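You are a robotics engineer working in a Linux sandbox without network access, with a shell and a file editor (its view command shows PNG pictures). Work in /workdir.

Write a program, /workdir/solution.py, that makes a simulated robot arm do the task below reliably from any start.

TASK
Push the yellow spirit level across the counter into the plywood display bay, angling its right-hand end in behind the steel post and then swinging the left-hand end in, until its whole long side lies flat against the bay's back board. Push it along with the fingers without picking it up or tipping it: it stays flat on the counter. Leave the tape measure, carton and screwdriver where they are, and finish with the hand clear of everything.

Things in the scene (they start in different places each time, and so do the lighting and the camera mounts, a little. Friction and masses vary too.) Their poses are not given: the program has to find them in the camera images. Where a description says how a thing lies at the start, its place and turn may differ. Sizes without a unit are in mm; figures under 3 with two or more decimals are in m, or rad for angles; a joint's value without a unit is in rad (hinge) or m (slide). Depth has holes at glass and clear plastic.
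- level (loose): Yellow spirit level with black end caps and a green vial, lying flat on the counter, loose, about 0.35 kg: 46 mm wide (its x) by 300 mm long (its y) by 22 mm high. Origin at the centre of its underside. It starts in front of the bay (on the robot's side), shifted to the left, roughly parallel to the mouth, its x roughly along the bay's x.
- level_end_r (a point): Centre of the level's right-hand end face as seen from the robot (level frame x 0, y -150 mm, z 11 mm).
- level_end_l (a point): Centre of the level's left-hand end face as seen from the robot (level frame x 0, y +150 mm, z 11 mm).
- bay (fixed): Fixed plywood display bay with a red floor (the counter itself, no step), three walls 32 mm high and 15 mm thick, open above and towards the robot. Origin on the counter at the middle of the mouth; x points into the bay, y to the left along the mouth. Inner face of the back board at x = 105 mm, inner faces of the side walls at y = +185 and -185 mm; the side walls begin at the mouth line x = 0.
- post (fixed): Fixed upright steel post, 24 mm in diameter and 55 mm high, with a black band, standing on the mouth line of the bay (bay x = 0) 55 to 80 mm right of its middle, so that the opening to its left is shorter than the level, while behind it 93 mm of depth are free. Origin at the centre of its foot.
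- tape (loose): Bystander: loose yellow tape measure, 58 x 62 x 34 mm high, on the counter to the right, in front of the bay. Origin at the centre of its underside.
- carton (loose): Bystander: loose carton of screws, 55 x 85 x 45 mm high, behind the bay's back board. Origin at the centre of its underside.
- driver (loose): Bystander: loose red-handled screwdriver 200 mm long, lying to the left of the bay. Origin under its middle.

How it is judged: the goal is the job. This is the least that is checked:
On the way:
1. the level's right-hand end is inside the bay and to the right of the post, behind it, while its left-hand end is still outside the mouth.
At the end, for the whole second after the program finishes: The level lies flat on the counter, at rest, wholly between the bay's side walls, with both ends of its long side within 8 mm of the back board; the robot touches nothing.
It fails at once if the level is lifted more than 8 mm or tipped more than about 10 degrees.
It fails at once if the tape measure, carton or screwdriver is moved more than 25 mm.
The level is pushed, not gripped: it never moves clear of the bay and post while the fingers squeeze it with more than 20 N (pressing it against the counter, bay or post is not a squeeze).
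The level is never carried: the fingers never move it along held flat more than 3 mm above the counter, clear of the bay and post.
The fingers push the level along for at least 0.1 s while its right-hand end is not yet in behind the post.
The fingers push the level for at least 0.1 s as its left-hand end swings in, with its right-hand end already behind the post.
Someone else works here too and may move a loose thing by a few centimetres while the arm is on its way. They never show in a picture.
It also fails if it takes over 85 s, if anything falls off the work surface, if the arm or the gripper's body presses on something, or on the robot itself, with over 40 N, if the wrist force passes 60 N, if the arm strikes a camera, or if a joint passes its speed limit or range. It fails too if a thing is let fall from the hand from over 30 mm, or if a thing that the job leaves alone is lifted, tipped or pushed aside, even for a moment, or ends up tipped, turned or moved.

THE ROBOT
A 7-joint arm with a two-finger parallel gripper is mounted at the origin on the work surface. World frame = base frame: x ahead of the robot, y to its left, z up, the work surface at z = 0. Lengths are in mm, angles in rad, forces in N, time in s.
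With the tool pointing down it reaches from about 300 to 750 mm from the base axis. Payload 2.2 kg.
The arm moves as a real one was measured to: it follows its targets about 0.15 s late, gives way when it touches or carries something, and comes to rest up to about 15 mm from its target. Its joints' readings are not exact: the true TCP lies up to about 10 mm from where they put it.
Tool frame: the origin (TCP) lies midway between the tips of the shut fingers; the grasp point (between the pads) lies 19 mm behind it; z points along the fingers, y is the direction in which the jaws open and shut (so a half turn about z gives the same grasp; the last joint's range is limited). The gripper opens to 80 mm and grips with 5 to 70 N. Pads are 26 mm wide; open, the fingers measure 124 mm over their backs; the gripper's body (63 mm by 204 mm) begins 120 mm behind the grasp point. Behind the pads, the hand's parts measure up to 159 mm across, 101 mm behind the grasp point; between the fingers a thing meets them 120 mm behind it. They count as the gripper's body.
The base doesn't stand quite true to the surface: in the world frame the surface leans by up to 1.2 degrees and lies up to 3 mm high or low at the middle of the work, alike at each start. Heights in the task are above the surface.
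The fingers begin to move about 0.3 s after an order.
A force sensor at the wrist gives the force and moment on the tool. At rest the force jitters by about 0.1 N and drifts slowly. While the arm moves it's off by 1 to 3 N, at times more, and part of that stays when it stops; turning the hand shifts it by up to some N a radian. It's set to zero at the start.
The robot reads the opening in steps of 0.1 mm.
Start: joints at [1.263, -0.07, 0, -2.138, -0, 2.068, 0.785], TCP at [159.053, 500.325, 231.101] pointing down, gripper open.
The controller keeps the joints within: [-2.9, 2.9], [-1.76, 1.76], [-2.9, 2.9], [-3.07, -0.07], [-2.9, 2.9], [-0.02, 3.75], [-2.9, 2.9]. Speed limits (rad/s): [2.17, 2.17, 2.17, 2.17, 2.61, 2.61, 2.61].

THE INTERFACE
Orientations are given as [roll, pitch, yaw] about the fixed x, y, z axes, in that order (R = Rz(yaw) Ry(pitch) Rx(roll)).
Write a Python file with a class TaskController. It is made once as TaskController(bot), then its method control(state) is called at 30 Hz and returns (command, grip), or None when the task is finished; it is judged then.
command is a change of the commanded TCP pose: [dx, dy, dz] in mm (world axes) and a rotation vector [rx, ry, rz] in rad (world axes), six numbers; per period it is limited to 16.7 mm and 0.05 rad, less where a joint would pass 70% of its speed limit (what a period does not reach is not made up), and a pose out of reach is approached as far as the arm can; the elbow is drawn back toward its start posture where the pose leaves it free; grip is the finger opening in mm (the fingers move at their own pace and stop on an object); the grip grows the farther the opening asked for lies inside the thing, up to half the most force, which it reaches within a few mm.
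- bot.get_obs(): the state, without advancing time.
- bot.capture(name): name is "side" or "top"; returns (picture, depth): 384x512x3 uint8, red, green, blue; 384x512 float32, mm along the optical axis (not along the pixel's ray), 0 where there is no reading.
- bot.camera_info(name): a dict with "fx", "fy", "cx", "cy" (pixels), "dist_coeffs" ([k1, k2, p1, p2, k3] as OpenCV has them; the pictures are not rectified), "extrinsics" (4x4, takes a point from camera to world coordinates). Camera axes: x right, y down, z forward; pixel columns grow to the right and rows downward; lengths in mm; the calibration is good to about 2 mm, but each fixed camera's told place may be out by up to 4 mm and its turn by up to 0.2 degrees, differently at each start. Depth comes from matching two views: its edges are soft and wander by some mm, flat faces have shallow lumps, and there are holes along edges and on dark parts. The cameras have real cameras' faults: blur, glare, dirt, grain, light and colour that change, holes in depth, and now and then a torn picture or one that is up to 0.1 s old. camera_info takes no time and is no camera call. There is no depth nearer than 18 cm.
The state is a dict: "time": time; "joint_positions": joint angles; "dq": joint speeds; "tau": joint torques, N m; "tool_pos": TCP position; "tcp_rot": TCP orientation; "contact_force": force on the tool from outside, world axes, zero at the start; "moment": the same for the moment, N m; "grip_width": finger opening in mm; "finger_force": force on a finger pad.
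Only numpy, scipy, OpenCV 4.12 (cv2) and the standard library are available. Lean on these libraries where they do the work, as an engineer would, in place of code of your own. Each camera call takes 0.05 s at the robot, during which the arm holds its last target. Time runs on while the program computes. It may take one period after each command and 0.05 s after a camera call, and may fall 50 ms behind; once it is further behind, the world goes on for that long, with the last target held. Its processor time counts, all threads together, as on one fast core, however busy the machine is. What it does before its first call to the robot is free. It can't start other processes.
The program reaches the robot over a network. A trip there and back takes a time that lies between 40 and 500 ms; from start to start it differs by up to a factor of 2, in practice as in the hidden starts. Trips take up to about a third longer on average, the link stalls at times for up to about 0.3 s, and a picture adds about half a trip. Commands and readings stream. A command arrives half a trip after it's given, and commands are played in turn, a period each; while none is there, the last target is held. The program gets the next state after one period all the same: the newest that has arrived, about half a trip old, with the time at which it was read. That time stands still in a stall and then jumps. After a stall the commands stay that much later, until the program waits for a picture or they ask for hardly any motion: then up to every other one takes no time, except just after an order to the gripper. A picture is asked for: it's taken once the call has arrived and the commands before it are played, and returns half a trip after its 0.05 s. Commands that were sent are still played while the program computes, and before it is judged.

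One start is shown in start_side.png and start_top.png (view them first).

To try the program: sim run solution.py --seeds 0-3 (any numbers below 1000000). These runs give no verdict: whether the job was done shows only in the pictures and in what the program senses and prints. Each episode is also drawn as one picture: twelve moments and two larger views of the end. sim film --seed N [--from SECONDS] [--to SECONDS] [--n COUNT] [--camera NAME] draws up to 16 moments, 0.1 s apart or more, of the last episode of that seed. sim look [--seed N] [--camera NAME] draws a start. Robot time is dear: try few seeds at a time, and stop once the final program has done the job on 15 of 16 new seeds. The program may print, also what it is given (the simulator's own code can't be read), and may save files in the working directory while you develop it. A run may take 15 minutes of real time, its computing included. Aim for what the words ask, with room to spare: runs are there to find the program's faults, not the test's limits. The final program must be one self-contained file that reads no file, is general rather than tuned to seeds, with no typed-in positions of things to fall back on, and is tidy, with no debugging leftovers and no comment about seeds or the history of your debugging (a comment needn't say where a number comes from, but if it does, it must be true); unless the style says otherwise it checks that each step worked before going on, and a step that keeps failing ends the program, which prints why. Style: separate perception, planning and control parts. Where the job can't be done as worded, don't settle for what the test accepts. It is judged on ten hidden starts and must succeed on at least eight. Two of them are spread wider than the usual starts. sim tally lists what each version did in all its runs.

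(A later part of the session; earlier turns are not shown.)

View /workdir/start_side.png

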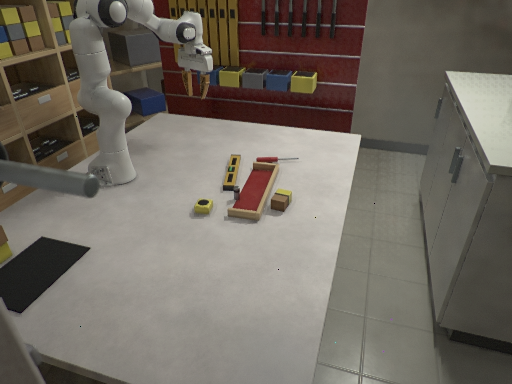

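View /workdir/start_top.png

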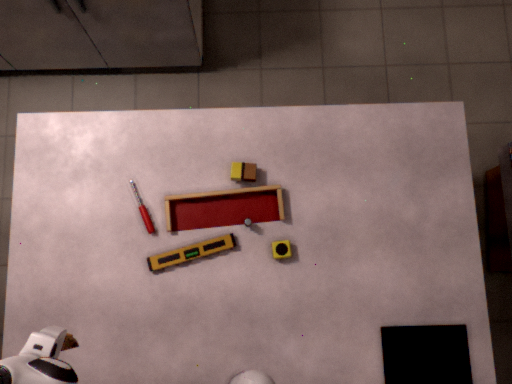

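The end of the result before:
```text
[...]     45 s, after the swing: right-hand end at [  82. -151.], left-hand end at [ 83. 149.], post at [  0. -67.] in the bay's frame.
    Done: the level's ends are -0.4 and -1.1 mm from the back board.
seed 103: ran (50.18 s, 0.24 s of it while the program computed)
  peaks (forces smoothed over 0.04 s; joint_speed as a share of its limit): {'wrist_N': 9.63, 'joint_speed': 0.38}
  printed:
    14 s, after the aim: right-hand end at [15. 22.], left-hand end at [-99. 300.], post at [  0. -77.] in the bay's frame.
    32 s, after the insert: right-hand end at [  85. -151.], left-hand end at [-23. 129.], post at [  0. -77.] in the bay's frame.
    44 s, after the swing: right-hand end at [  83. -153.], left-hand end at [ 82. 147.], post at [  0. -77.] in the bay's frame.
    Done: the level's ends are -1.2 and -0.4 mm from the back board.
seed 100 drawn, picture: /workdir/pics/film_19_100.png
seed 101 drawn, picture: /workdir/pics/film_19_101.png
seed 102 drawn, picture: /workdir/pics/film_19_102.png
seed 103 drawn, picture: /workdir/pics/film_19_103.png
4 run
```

```bash
cd /workdir; sim look --seed 100 --camera top; python3 -c "
import cv2,glob
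for f in glob.glob('pics/*'): print(f,cv2.imread(f).shape)"; sim run solution.py --seeds 104-109 | grep -v drawn
```

View /workdir/pics/film_19_102.png

```text
picture: /workdir/pics/look_1.png
pics/film_19_103.png (1125, 1200, 3)
pics/film_13_3.png (1125, 1200, 3)
pics/film_19_101.png (1125, 1200, 3)
pics/film_13_5.png (1125, 1200, 3)
pics/film_19_100.png (1125, 1200, 3)
pics/film_9_1.png (1125, 1200, 3)
pics/film_13_4.png (1125, 1200, 3)
pics/film_14_5.png (1125, 1200, 3)
pics/film_15_3.png (1125, 1200, 3)
pics/film_7_1.png (1125, 1200, 3)
pics/look_1.png (384, 512, 3)
pics/film_19_102.png (1125, 1200, 3)
pics/film_9_0.png (1125, 1200, 3)
pics/film_13_2.png (1125, 1200, 3)
seed 104: ran (57.23 s, 0.39 s of it while the program computed)
  peaks (forces smoothed over 0.04 s; joint_speed as a share of its limit): {'wrist_N': 9.73, 'joint_speed': 0.28}
  printed:
    15 s, after the aim: right-hand end at [27. 25.], left-hand end at [-97. 298.], post at [  0. -60.] in the bay's frame.
    25 s, after the aim: right-hand end at [25. 24.], left-hand end at [-86. 303.], post at [  0. -60.] in the bay's frame.
    39 s, after the insert: right-hand end at [  81. -151.], left-hand end at [-23. 131.], post at [  0. -60.] in the bay's frame.
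    51 s, after the swing: right-hand end at [  83. -151.], left-hand end at [ 82. 149.], post at [  0. -60.] in the bay's frame.
    Done: the level's ends are -1.3 and -1.6 mm from the back board.
seed 105: ran (48.98 s, 0.24 s of it while the program computed)
  peaks (forces smoothed over 0.04 s; joint_speed as a share of its limit): {'wrist_N': 9.18, 'joint_speed': 0.29}
  printed:
    14 s, after the aim: right-hand end at [16. 21.], left-hand end at [-102.  297.], post at [  0. -80.] in the bay's frame.
    31 s, after the insert: right-hand end at [  81. -150.], left-hand end at [-31. 128.], post at [  0. -80.] in the bay's frame.
    43 s, after the swing: right-hand end at [  83. -152.], left-hand end at [ 81. 148.], post at [  0. -80.] in the bay's frame.
    Done: the level's ends are -1.0 and -0.7 mm from the back board.
seed 106: ran (46.89 s, 0.27 s of it while the program computed)
  peaks (forces smoothed over 0.04 s; joint_speed as a share of its limit): {'wrist_N': 9.19, 'joint_speed': 0.31}
  printed:
    14 s, after the aim: right-hand end at [17. 10.], left-hand end at [-97. 288.], post at [  0. -78.] in the bay's frame.
    29 s, after the insert: right-hand end at [  74. -152.], left-hand end at [-34. 128.], post at [  0. -78.] in the bay's frame.
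    41 s, after the swing: right-hand end at [  83. -152.], left-hand end at [ 82. 148.], post at [  0. -78.] in the bay's frame.
    Done: the level's ends are -1.0 and -1.7 mm from the back board.
seed 107: ran (48.0 s, 0.23 s of it while the program computed)
  peaks (forces smoothed over 0.04 s; joint_speed as a share of its limit): {'wrist_N': 8.37, 'joint_speed': 0.26}
  printed:
    15 s, after the aim: right-hand end at [26.  1.], left-hand end at [-96. 275.], post at [  0. -79.] in the bay's frame.
    30 s, after the insert: right-hand end at [  85. -154.], left-hand end at [-22. 126.], post at [  0. -79.] in the bay's frame.
    43 s, after the swing: right-hand end at [  83. -155.], left-hand end at [ 83. 145.], post at [  0. -79.] in the bay's frame.
    Done: the level's ends are 0.6 and -2.7 mm from the back board.
seed 108: ran (46.91 s, 0.23 s of it while the program computed)
  peaks (forces smoothed over 0.04 s; joint_speed as a share of its limit): {'wrist_N': 7.84, 'joint_speed': 0.28}
  printed:
    15 s, after the aim: right-hand end at [23. 13.], left-hand end at [-93. 290.], post at [  0. -75.] in the bay's frame.
    29 s, after the insert: right-hand end at [  80. -151.], left-hand end at [-30. 129.], post at [  0. -75.] in the bay's frame.
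    42 s, after the swing: right-hand end at [  83. -150.], left-hand end at [ 82. 150.], post at [  0. -75.] in the bay's frame.
    Done: the level's ends are -0.9 and -0.7 mm from the back board.
seed 109: ran (45.27 s, 0.33 s of it while the program computed)
  peaks (forces smoothed over 0.04 s; joint_speed as a share of its limit): {'wrist_N': 15.02, 'joint_speed': 0.34}
  printed:
    13 s, after the aim: right-hand end at [16. 22.], left-hand end at [-95. 301.], post at [  0. -73.] in the bay's frame.
    27 s, after the insert: right-hand end at [  74. -151.], left-hand end at [-31. 130.], post at [  0. -73.] in the bay's frame.
    39 s, after the swing: right-hand end at [  82. -151.], left-hand end at [ 79. 149.], post at [  0. -73.] in the bay's frame.
    Done: the level's ends are -0.9 and -0.3 mm from the back board.
6 run
```

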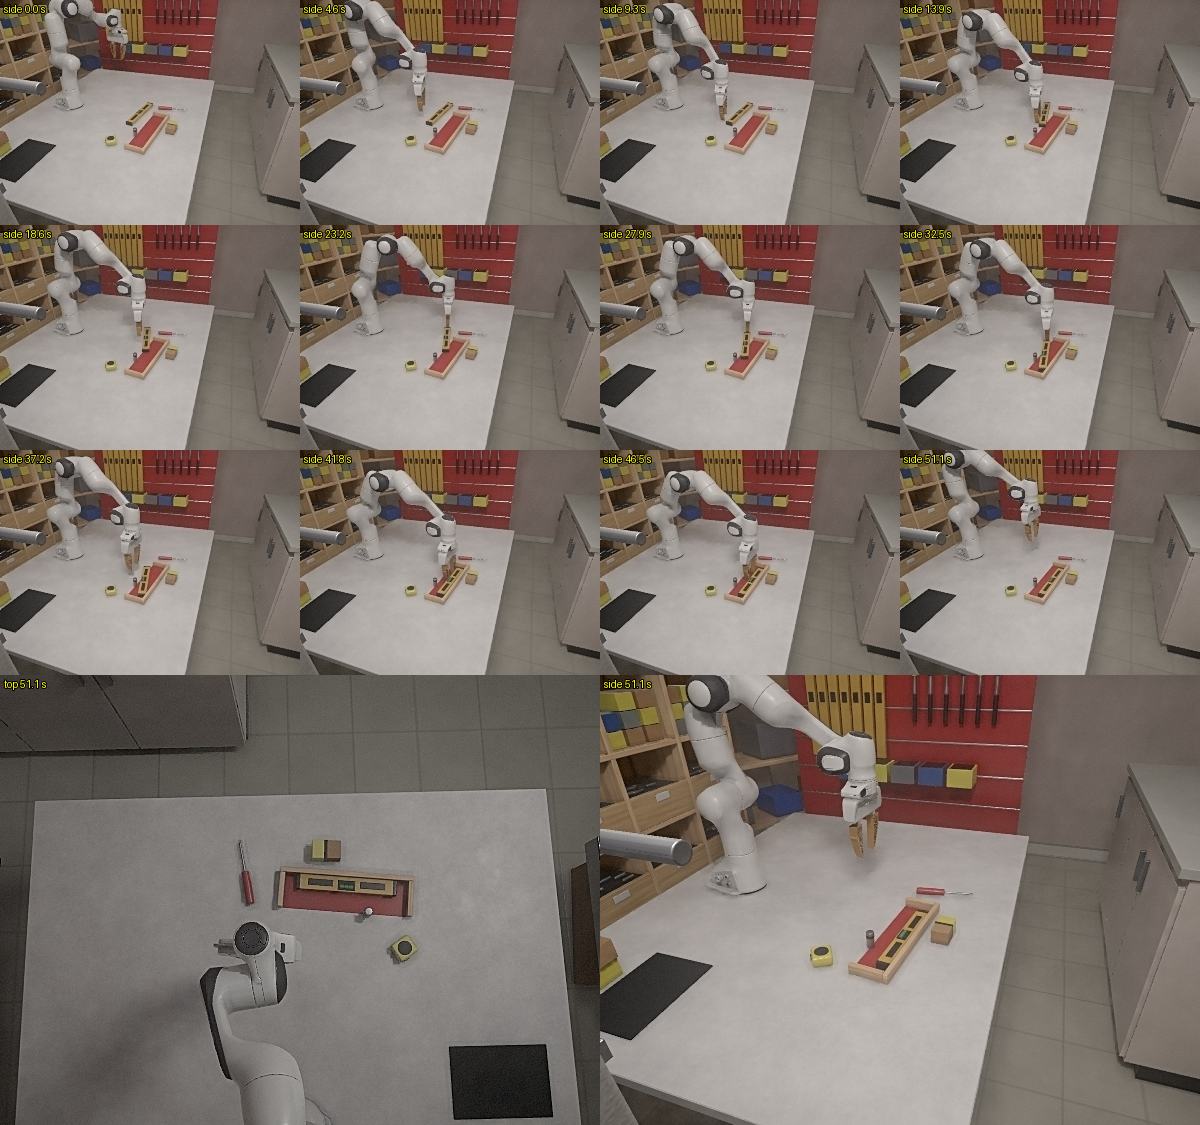

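```bash
cd /workdir; sim run solution.py --seeds 110-115 | grep -v drawn; cat > v7.py <<'E'
import subprocess,cv2,glob,numpy as np
out=[]
for s in range(100,116):
    p=subprocess.run(['sim','look','--seed',str(s),'--camera','top'],capture_output=True,text=True).stdout.split()[-1]
    a=cv2.resize(cv2.imread(p),(600,450),interpolation=cv2.INTER_CUBIC).astype('f4')
    b=cv2.imread(glob.glob('pics/film_*_%d.png'%s)[0])[675:,:600].astype('f4')
    a,b=[x/np.median(x[150:350,100:500].reshape(-1,3),0)*170 for x in(a,b)]
    r=cv2.blur(b[...,2]-2*b[...,1]+b[...,0],(61,21)); r[:100]=0; r[330:]=0; r[:,:120]=0; r[:,500:]=0; y,x=np.unravel_index(r.argmax(),r.shape)
    m=np.clip(.45*a+.55*b,0,255).astype('u1')[y-85:y+90,x-140:x+110]; m=cv2.resize(m,None,fx=1.8,fy=1.8,interpolation=cv2.INTER_CUBIC); cv2.putText(m,str(s),(4,20),0,.6,(255,0,0),2); out.append(m)
cv2.imwrite('a.png',np.vstack([np.hstack(out[i:i+4]) for i in range(0,16,4)]))
E
python3 v7.py
```

View /workdir/a.png

```text
seed 110: ran (48.33 s, 0.35 s of it while the program computed)
  peaks (forces smoothed over 0.04 s; joint_speed as a share of its limit): {'wrist_N': 8.24, 'joint_speed': 0.3}
  printed:
    15 s, after the aim: right-hand end at [33.  1.], left-hand end at [-80. 279.], post at [  0. -56.] in the bay's frame.
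    30 s, after the insert: right-hand end at [  84. -151.], left-hand end at [-17. 132.], post at [  0. -56.] in the bay's frame.
    43 s, after the swing: right-hand end at [  84. -151.], left-hand end at [ 82. 149.], post at [  0. -56.] in the bay's frame.
    Done: the level's ends are -2.0 and -0.1 mm from the back board.
seed 111: ran (47.75 s, 0.25 s of it while the program computed)
  peaks (forces smoothed over 0.04 s; joint_speed as a share of its limit): {'wrist_N': 10.42, 'joint_speed': 0.36}
  printed:
    15 s, after the aim: right-hand end at [27.  4.], left-hand end at [-96. 277.], post at [  0. -76.] in the bay's frame.
    31 s, after the insert: right-hand end at [  85. -155.], left-hand end at [-21. 126.], post at [  0. -76.] in the bay's frame.
    42 s, after the swing: right-hand end at [  84. -156.], left-hand end at [ 82. 144.], post at [  0. -76.] in the bay's frame.
    Done: the level's ends are -1.1 and -0.9 mm from the back board.
seed 112: ran (58.4 s, 0.36 s of it while the program computed)
  peaks (forces smoothed over 0.04 s; joint_speed as a share of its limit): {'wrist_N': 10.53, 'joint_speed': 0.32}
  printed:
    15 s, after the aim: right-hand end at [32. 11.], left-hand end at [-86. 287.], post at [  0. -66.] in the bay's frame.
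    25 s, after the aim: right-hand end at [31. 10.], left-hand end at [-76. 291.], post at [  0. -66.] in the bay's frame.
    40 s, after the insert: right-hand end at [  84. -155.], left-hand end at [-15. 128.], post at [  0. -66.] in the bay's frame.
    53 s, after the swing: right-hand end at [  81. -155.], left-hand end at [ 80. 145.], post at [  0. -66.] in the bay's frame.
    Done: the level's ends are 0.1 and -0.1 mm from the back board.
seed 113: ran (45.84 s, 0.26 s of it while the program computed)
  peaks (forces smoothed over 0.04 s; joint_speed as a share of its limit): {'wrist_N': 8.77, 'joint_speed': 0.31}
  printed:
    15 s, after the aim: right-hand end at [34.  1.], left-hand end at [-80. 279.], post at [  0. -56.] in the bay's frame.
    28 s, after the insert: right-hand end at [  84. -151.], left-hand end at [-18. 131.], post at [  0. -56.] in the bay's frame.
    41 s, after the swing: right-hand end at [  83. -151.], left-hand end at [ 81. 149.], post at [  0. -56.] in the bay's frame.
    Done: the level's ends are -1.0 and 0.5 mm from the back board.
seed 114: ran (55.68 s, 0.34 s of it while the program computed)
  peaks (forces smoothed over 0.04 s; joint_speed as a share of its limit): {'wrist_N': 9.8, 'joint_speed': 0.35}
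  printed:
    15 s, after the aim: right-hand end at [24. 34.], left-hand end at [-101.  307.], post at [  0. -57.] in the bay's frame.
    23 s, after the aim: right-hand end at [23. 33.], left-hand end at [-86. 312.], post at [  0. -57.] in the bay's frame.
    39 s, after the insert: right-hand end at [  83. -153.], left-hand end at [-12. 131.], post at [  0. -57.] in the bay's frame.
    50 s, after the swing: right-hand end at [  82. -153.], left-hand end at [ 82. 147.], post at [  0. -57.] in the bay's frame.
    Done: the level's ends are 0.5 and -0.6 mm from the back board.
seed 115: ran (48.28 s, 0.23 s of it while the program computed)
  peaks (forces smoothed over 0.04 s; joint_speed as a share of its limit): {'wrist_N': 9.89, 'joint_speed': 0.34}
  printed:
    15 s, after the aim: right-hand end at [30.  2.], left-hand end at [-89. 278.], post at [  0. -73.] in the bay's frame.
    30 s, after the insert: right-hand end at [  85. -155.], left-hand end at [-15. 128.], post at [  0. -73.] in the bay's frame.
    43 s, after the swing: right-hand end at [  83. -156.], left-hand end at [ 82. 144.], post at [  0. -73.] in the bay's frame.
    Done: the level's ends are -1.0 and 0.4 mm from the back board.
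6 run
```

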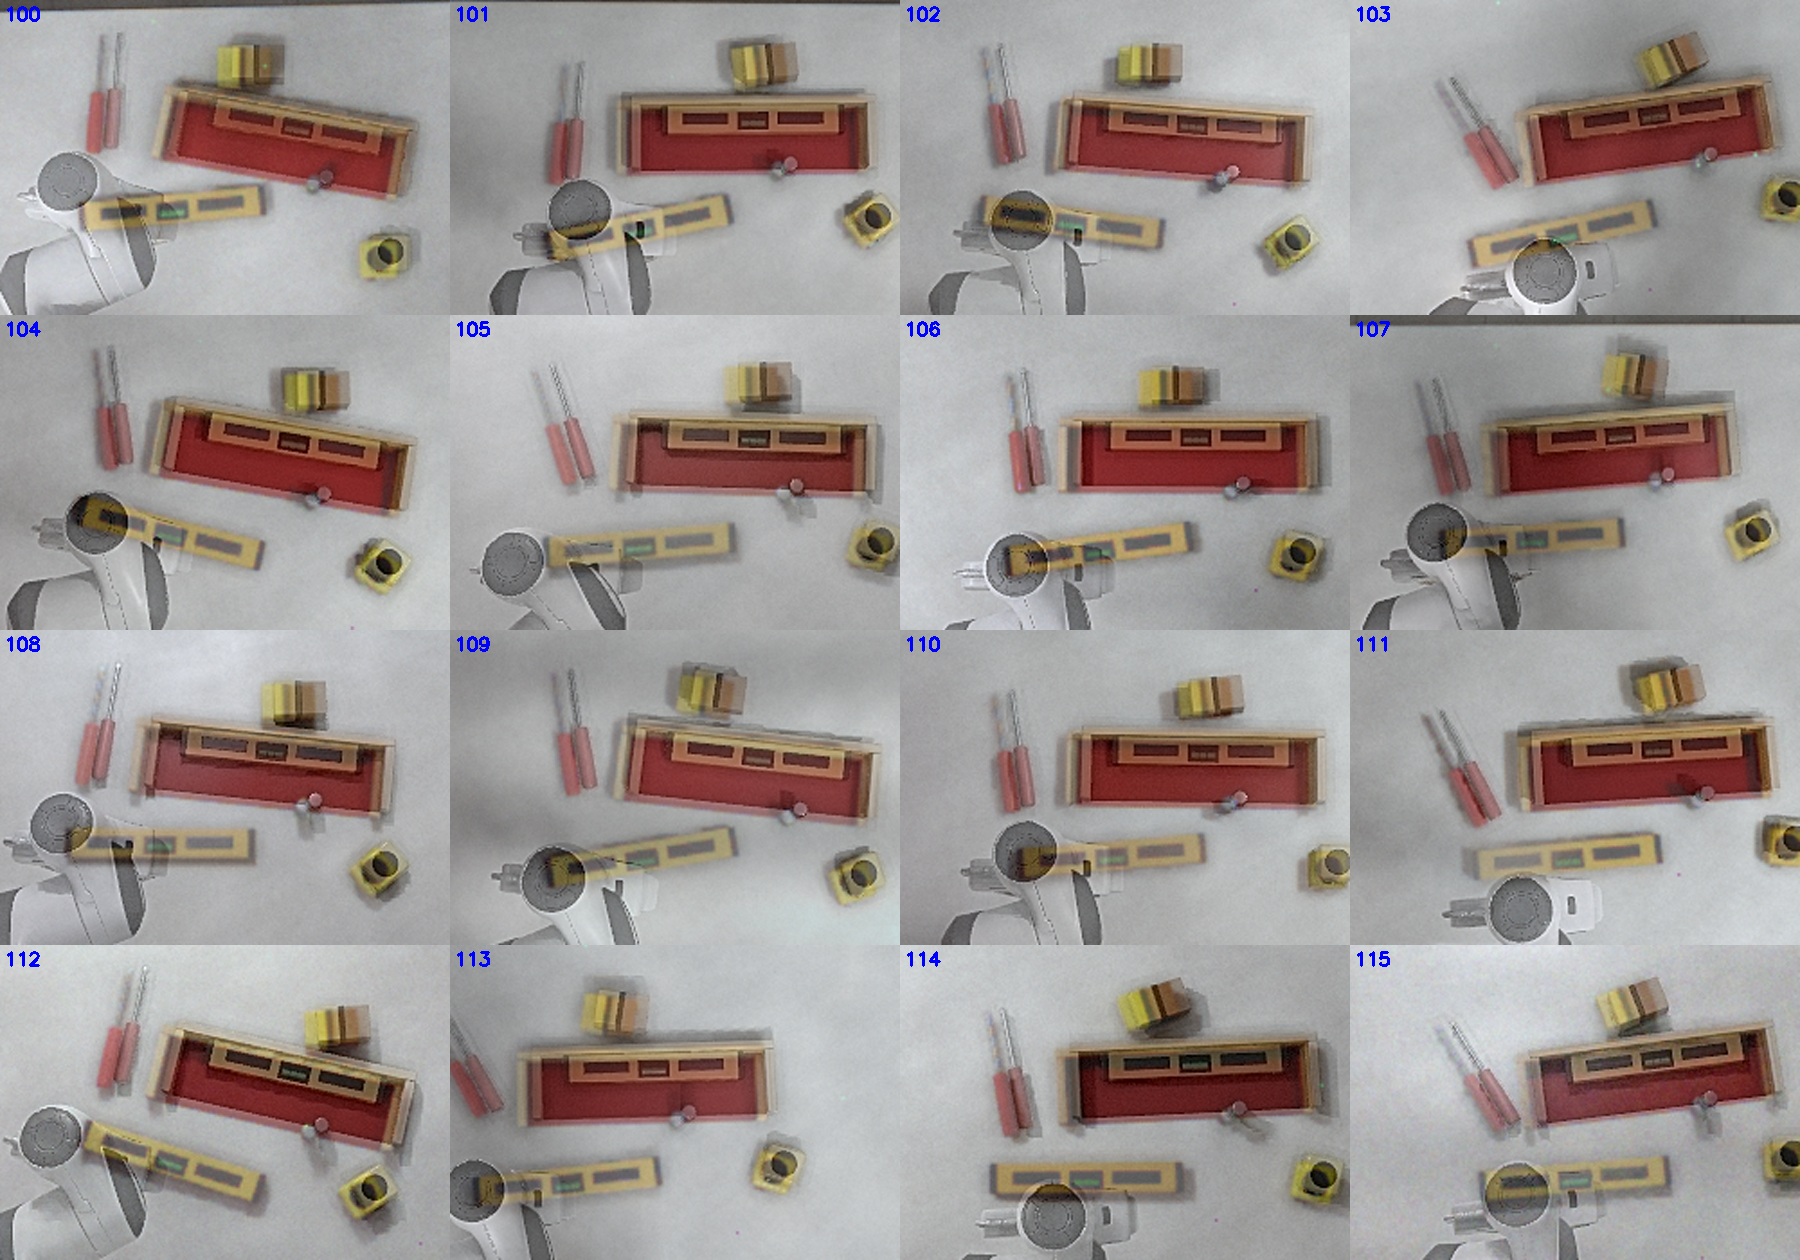

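```bash
cd /workdir; cat > v8.py <<'E'
import cv2,glob,numpy as np
out=[];Ws=[];P=[]
for k,s in enumerate(range(100,116)):
    a=cv2.resize(cv2.imread('pics/look_%d.png'%(k+2)),(600,450),interpolation=cv2.INTER_CUBIC).astype('f4')
    b=cv2.imread(glob.glob('pics/film_*_%d.png'%s)[0])[675:,:600].astype('f4')
    a,b=[x/np.median(x[150:350,100:500].reshape(-1,3),0)*170 for x in(a,b)]; P.append((s,a,b))
    g=[cv2.GaussianBlur(x.mean(2),(0,0),2) for x in (a,b)]
    m=np.full((450,600),255,'u1'); m[135:,70:460]=0; m[:20]=0   # register on the room and the counter's edges only
    W=np.array([[1,0,-7],[0,1,3]],'f4')
    try: Ws.append(cv2.findTransformECC(g[1],g[0],W,cv2.MOTION_AFFINE,(3,100,1e-6),m)[1])
    except cv2.error: pass
W=np.median(Ws,0); print(W,len(Ws))
for s,a,b in P:
    a=cv2.warpAffine(a,W,(600,450),flags=cv2.INTER_CUBIC|cv2.WARP_INVERSE_MAP)
    r=cv2.blur(b[...,2]-2*b[...,1]+b[...,0],(101,21)); r[:100]=0; r[330:]=0; r[:,:140]=0; r[:,480:]=0; y,x=np.unravel_index(r.argmax(),r.shape)
    m=np.clip(.45*a+.55*b,0,255).astype('u1')[y-85:y+90,x-135:x+115]; m=cv2.resize(m,None,fx=1.8,fy=1.8,interpolation=cv2.INTER_CUBIC); cv2.putText(m,str(s),(4,20),0,.6,(255,0,0),2); out.append(m)
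cv2.imwrite('a.png',np.vstack([np.hstack(out[i:i+4]) for i in range(0,16,4)]))
E
python3 v8.py; sim tally; md5sum solution.py; wc -l solution.py; grep -n -i 'seed\|pickle\|open(' solution.py
```

View /workdir/a.png

```text
[[ 1.0253568e+00 -2.0727939e-03 -1.4412592e+01]
 [ 5.2926312e-03  1.0163149e+00 -2.4430265e+00]] 16
version 1, grab.py: 6 runs, on seeds 0-5; peak wrist force 0 N, highest fall 0 mm, largest shift of a thing to be left alone 0 mm
version 2, exp1.py: 1 runs, on seeds 1; peak wrist force 8 N, highest fall 0 mm, largest shift of a thing to be left alone 0 mm
version 3, dev.py: 2 runs, on seeds 0-1; peak wrist force 8 N, highest fall 0 mm, largest shift of a thing to be left alone 0 mm
version 4, dev.py: 4 runs, on seeds 2-5; peak wrist force 9 N, highest fall 0 mm, largest shift of a thing to be left alone 0 mm
version 5, stressA.py: 1 runs, on seeds 5; peak wrist force 7 N, highest fall 0 mm, largest shift of a thing to be left alone 0 mm
version 6, stressB.py: 1 runs, on seeds 3; peak wrist force 9 N, highest fall 0 mm, largest shift of a thing to be left alone 0 mm
version 7, solution.py as it stands: 16 runs, on seeds 100-115; peak wrist force 15 N, highest fall 0 mm, largest shift of a thing to be left alone 0 mm
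a60895b43bb5c36849b66d4d44e3a981  solution.py
853 solution.py
```

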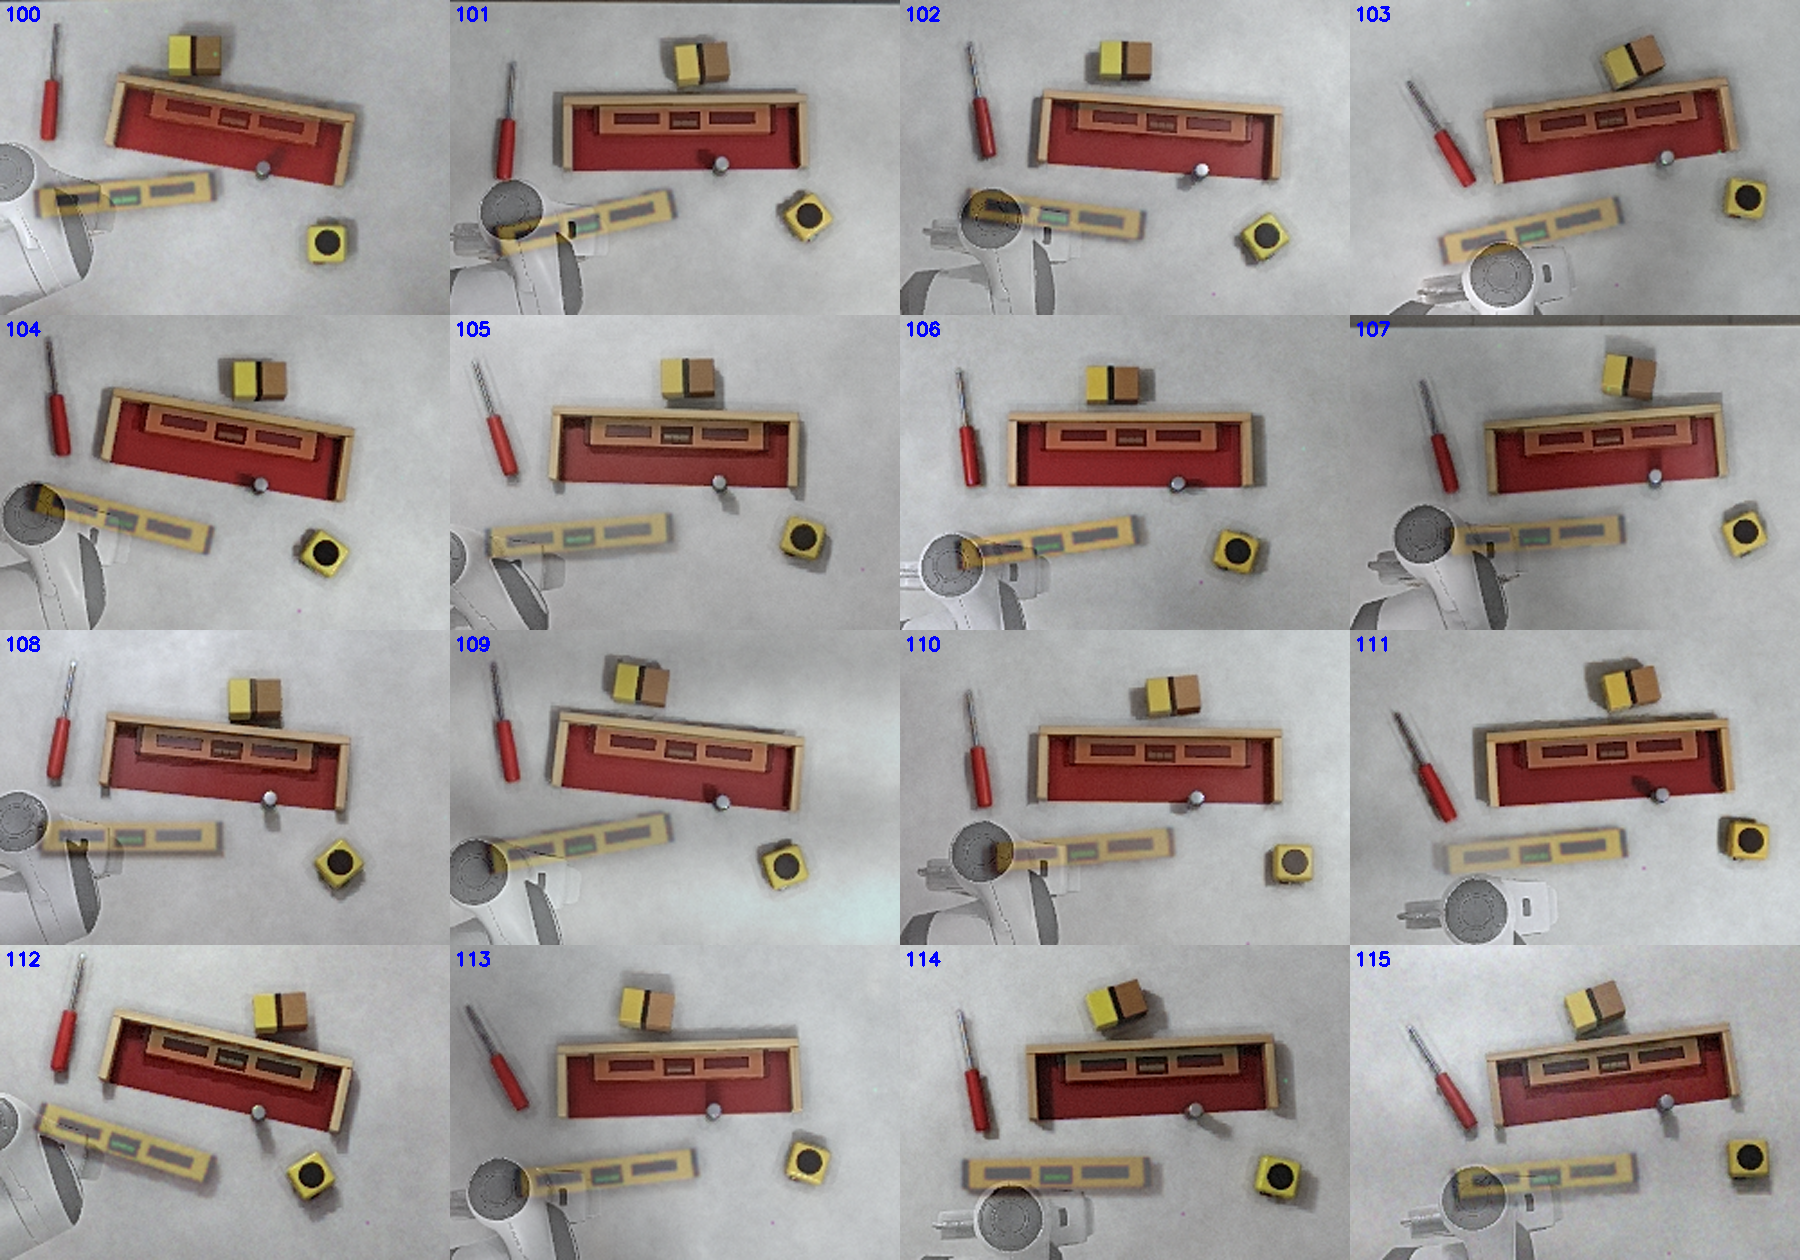

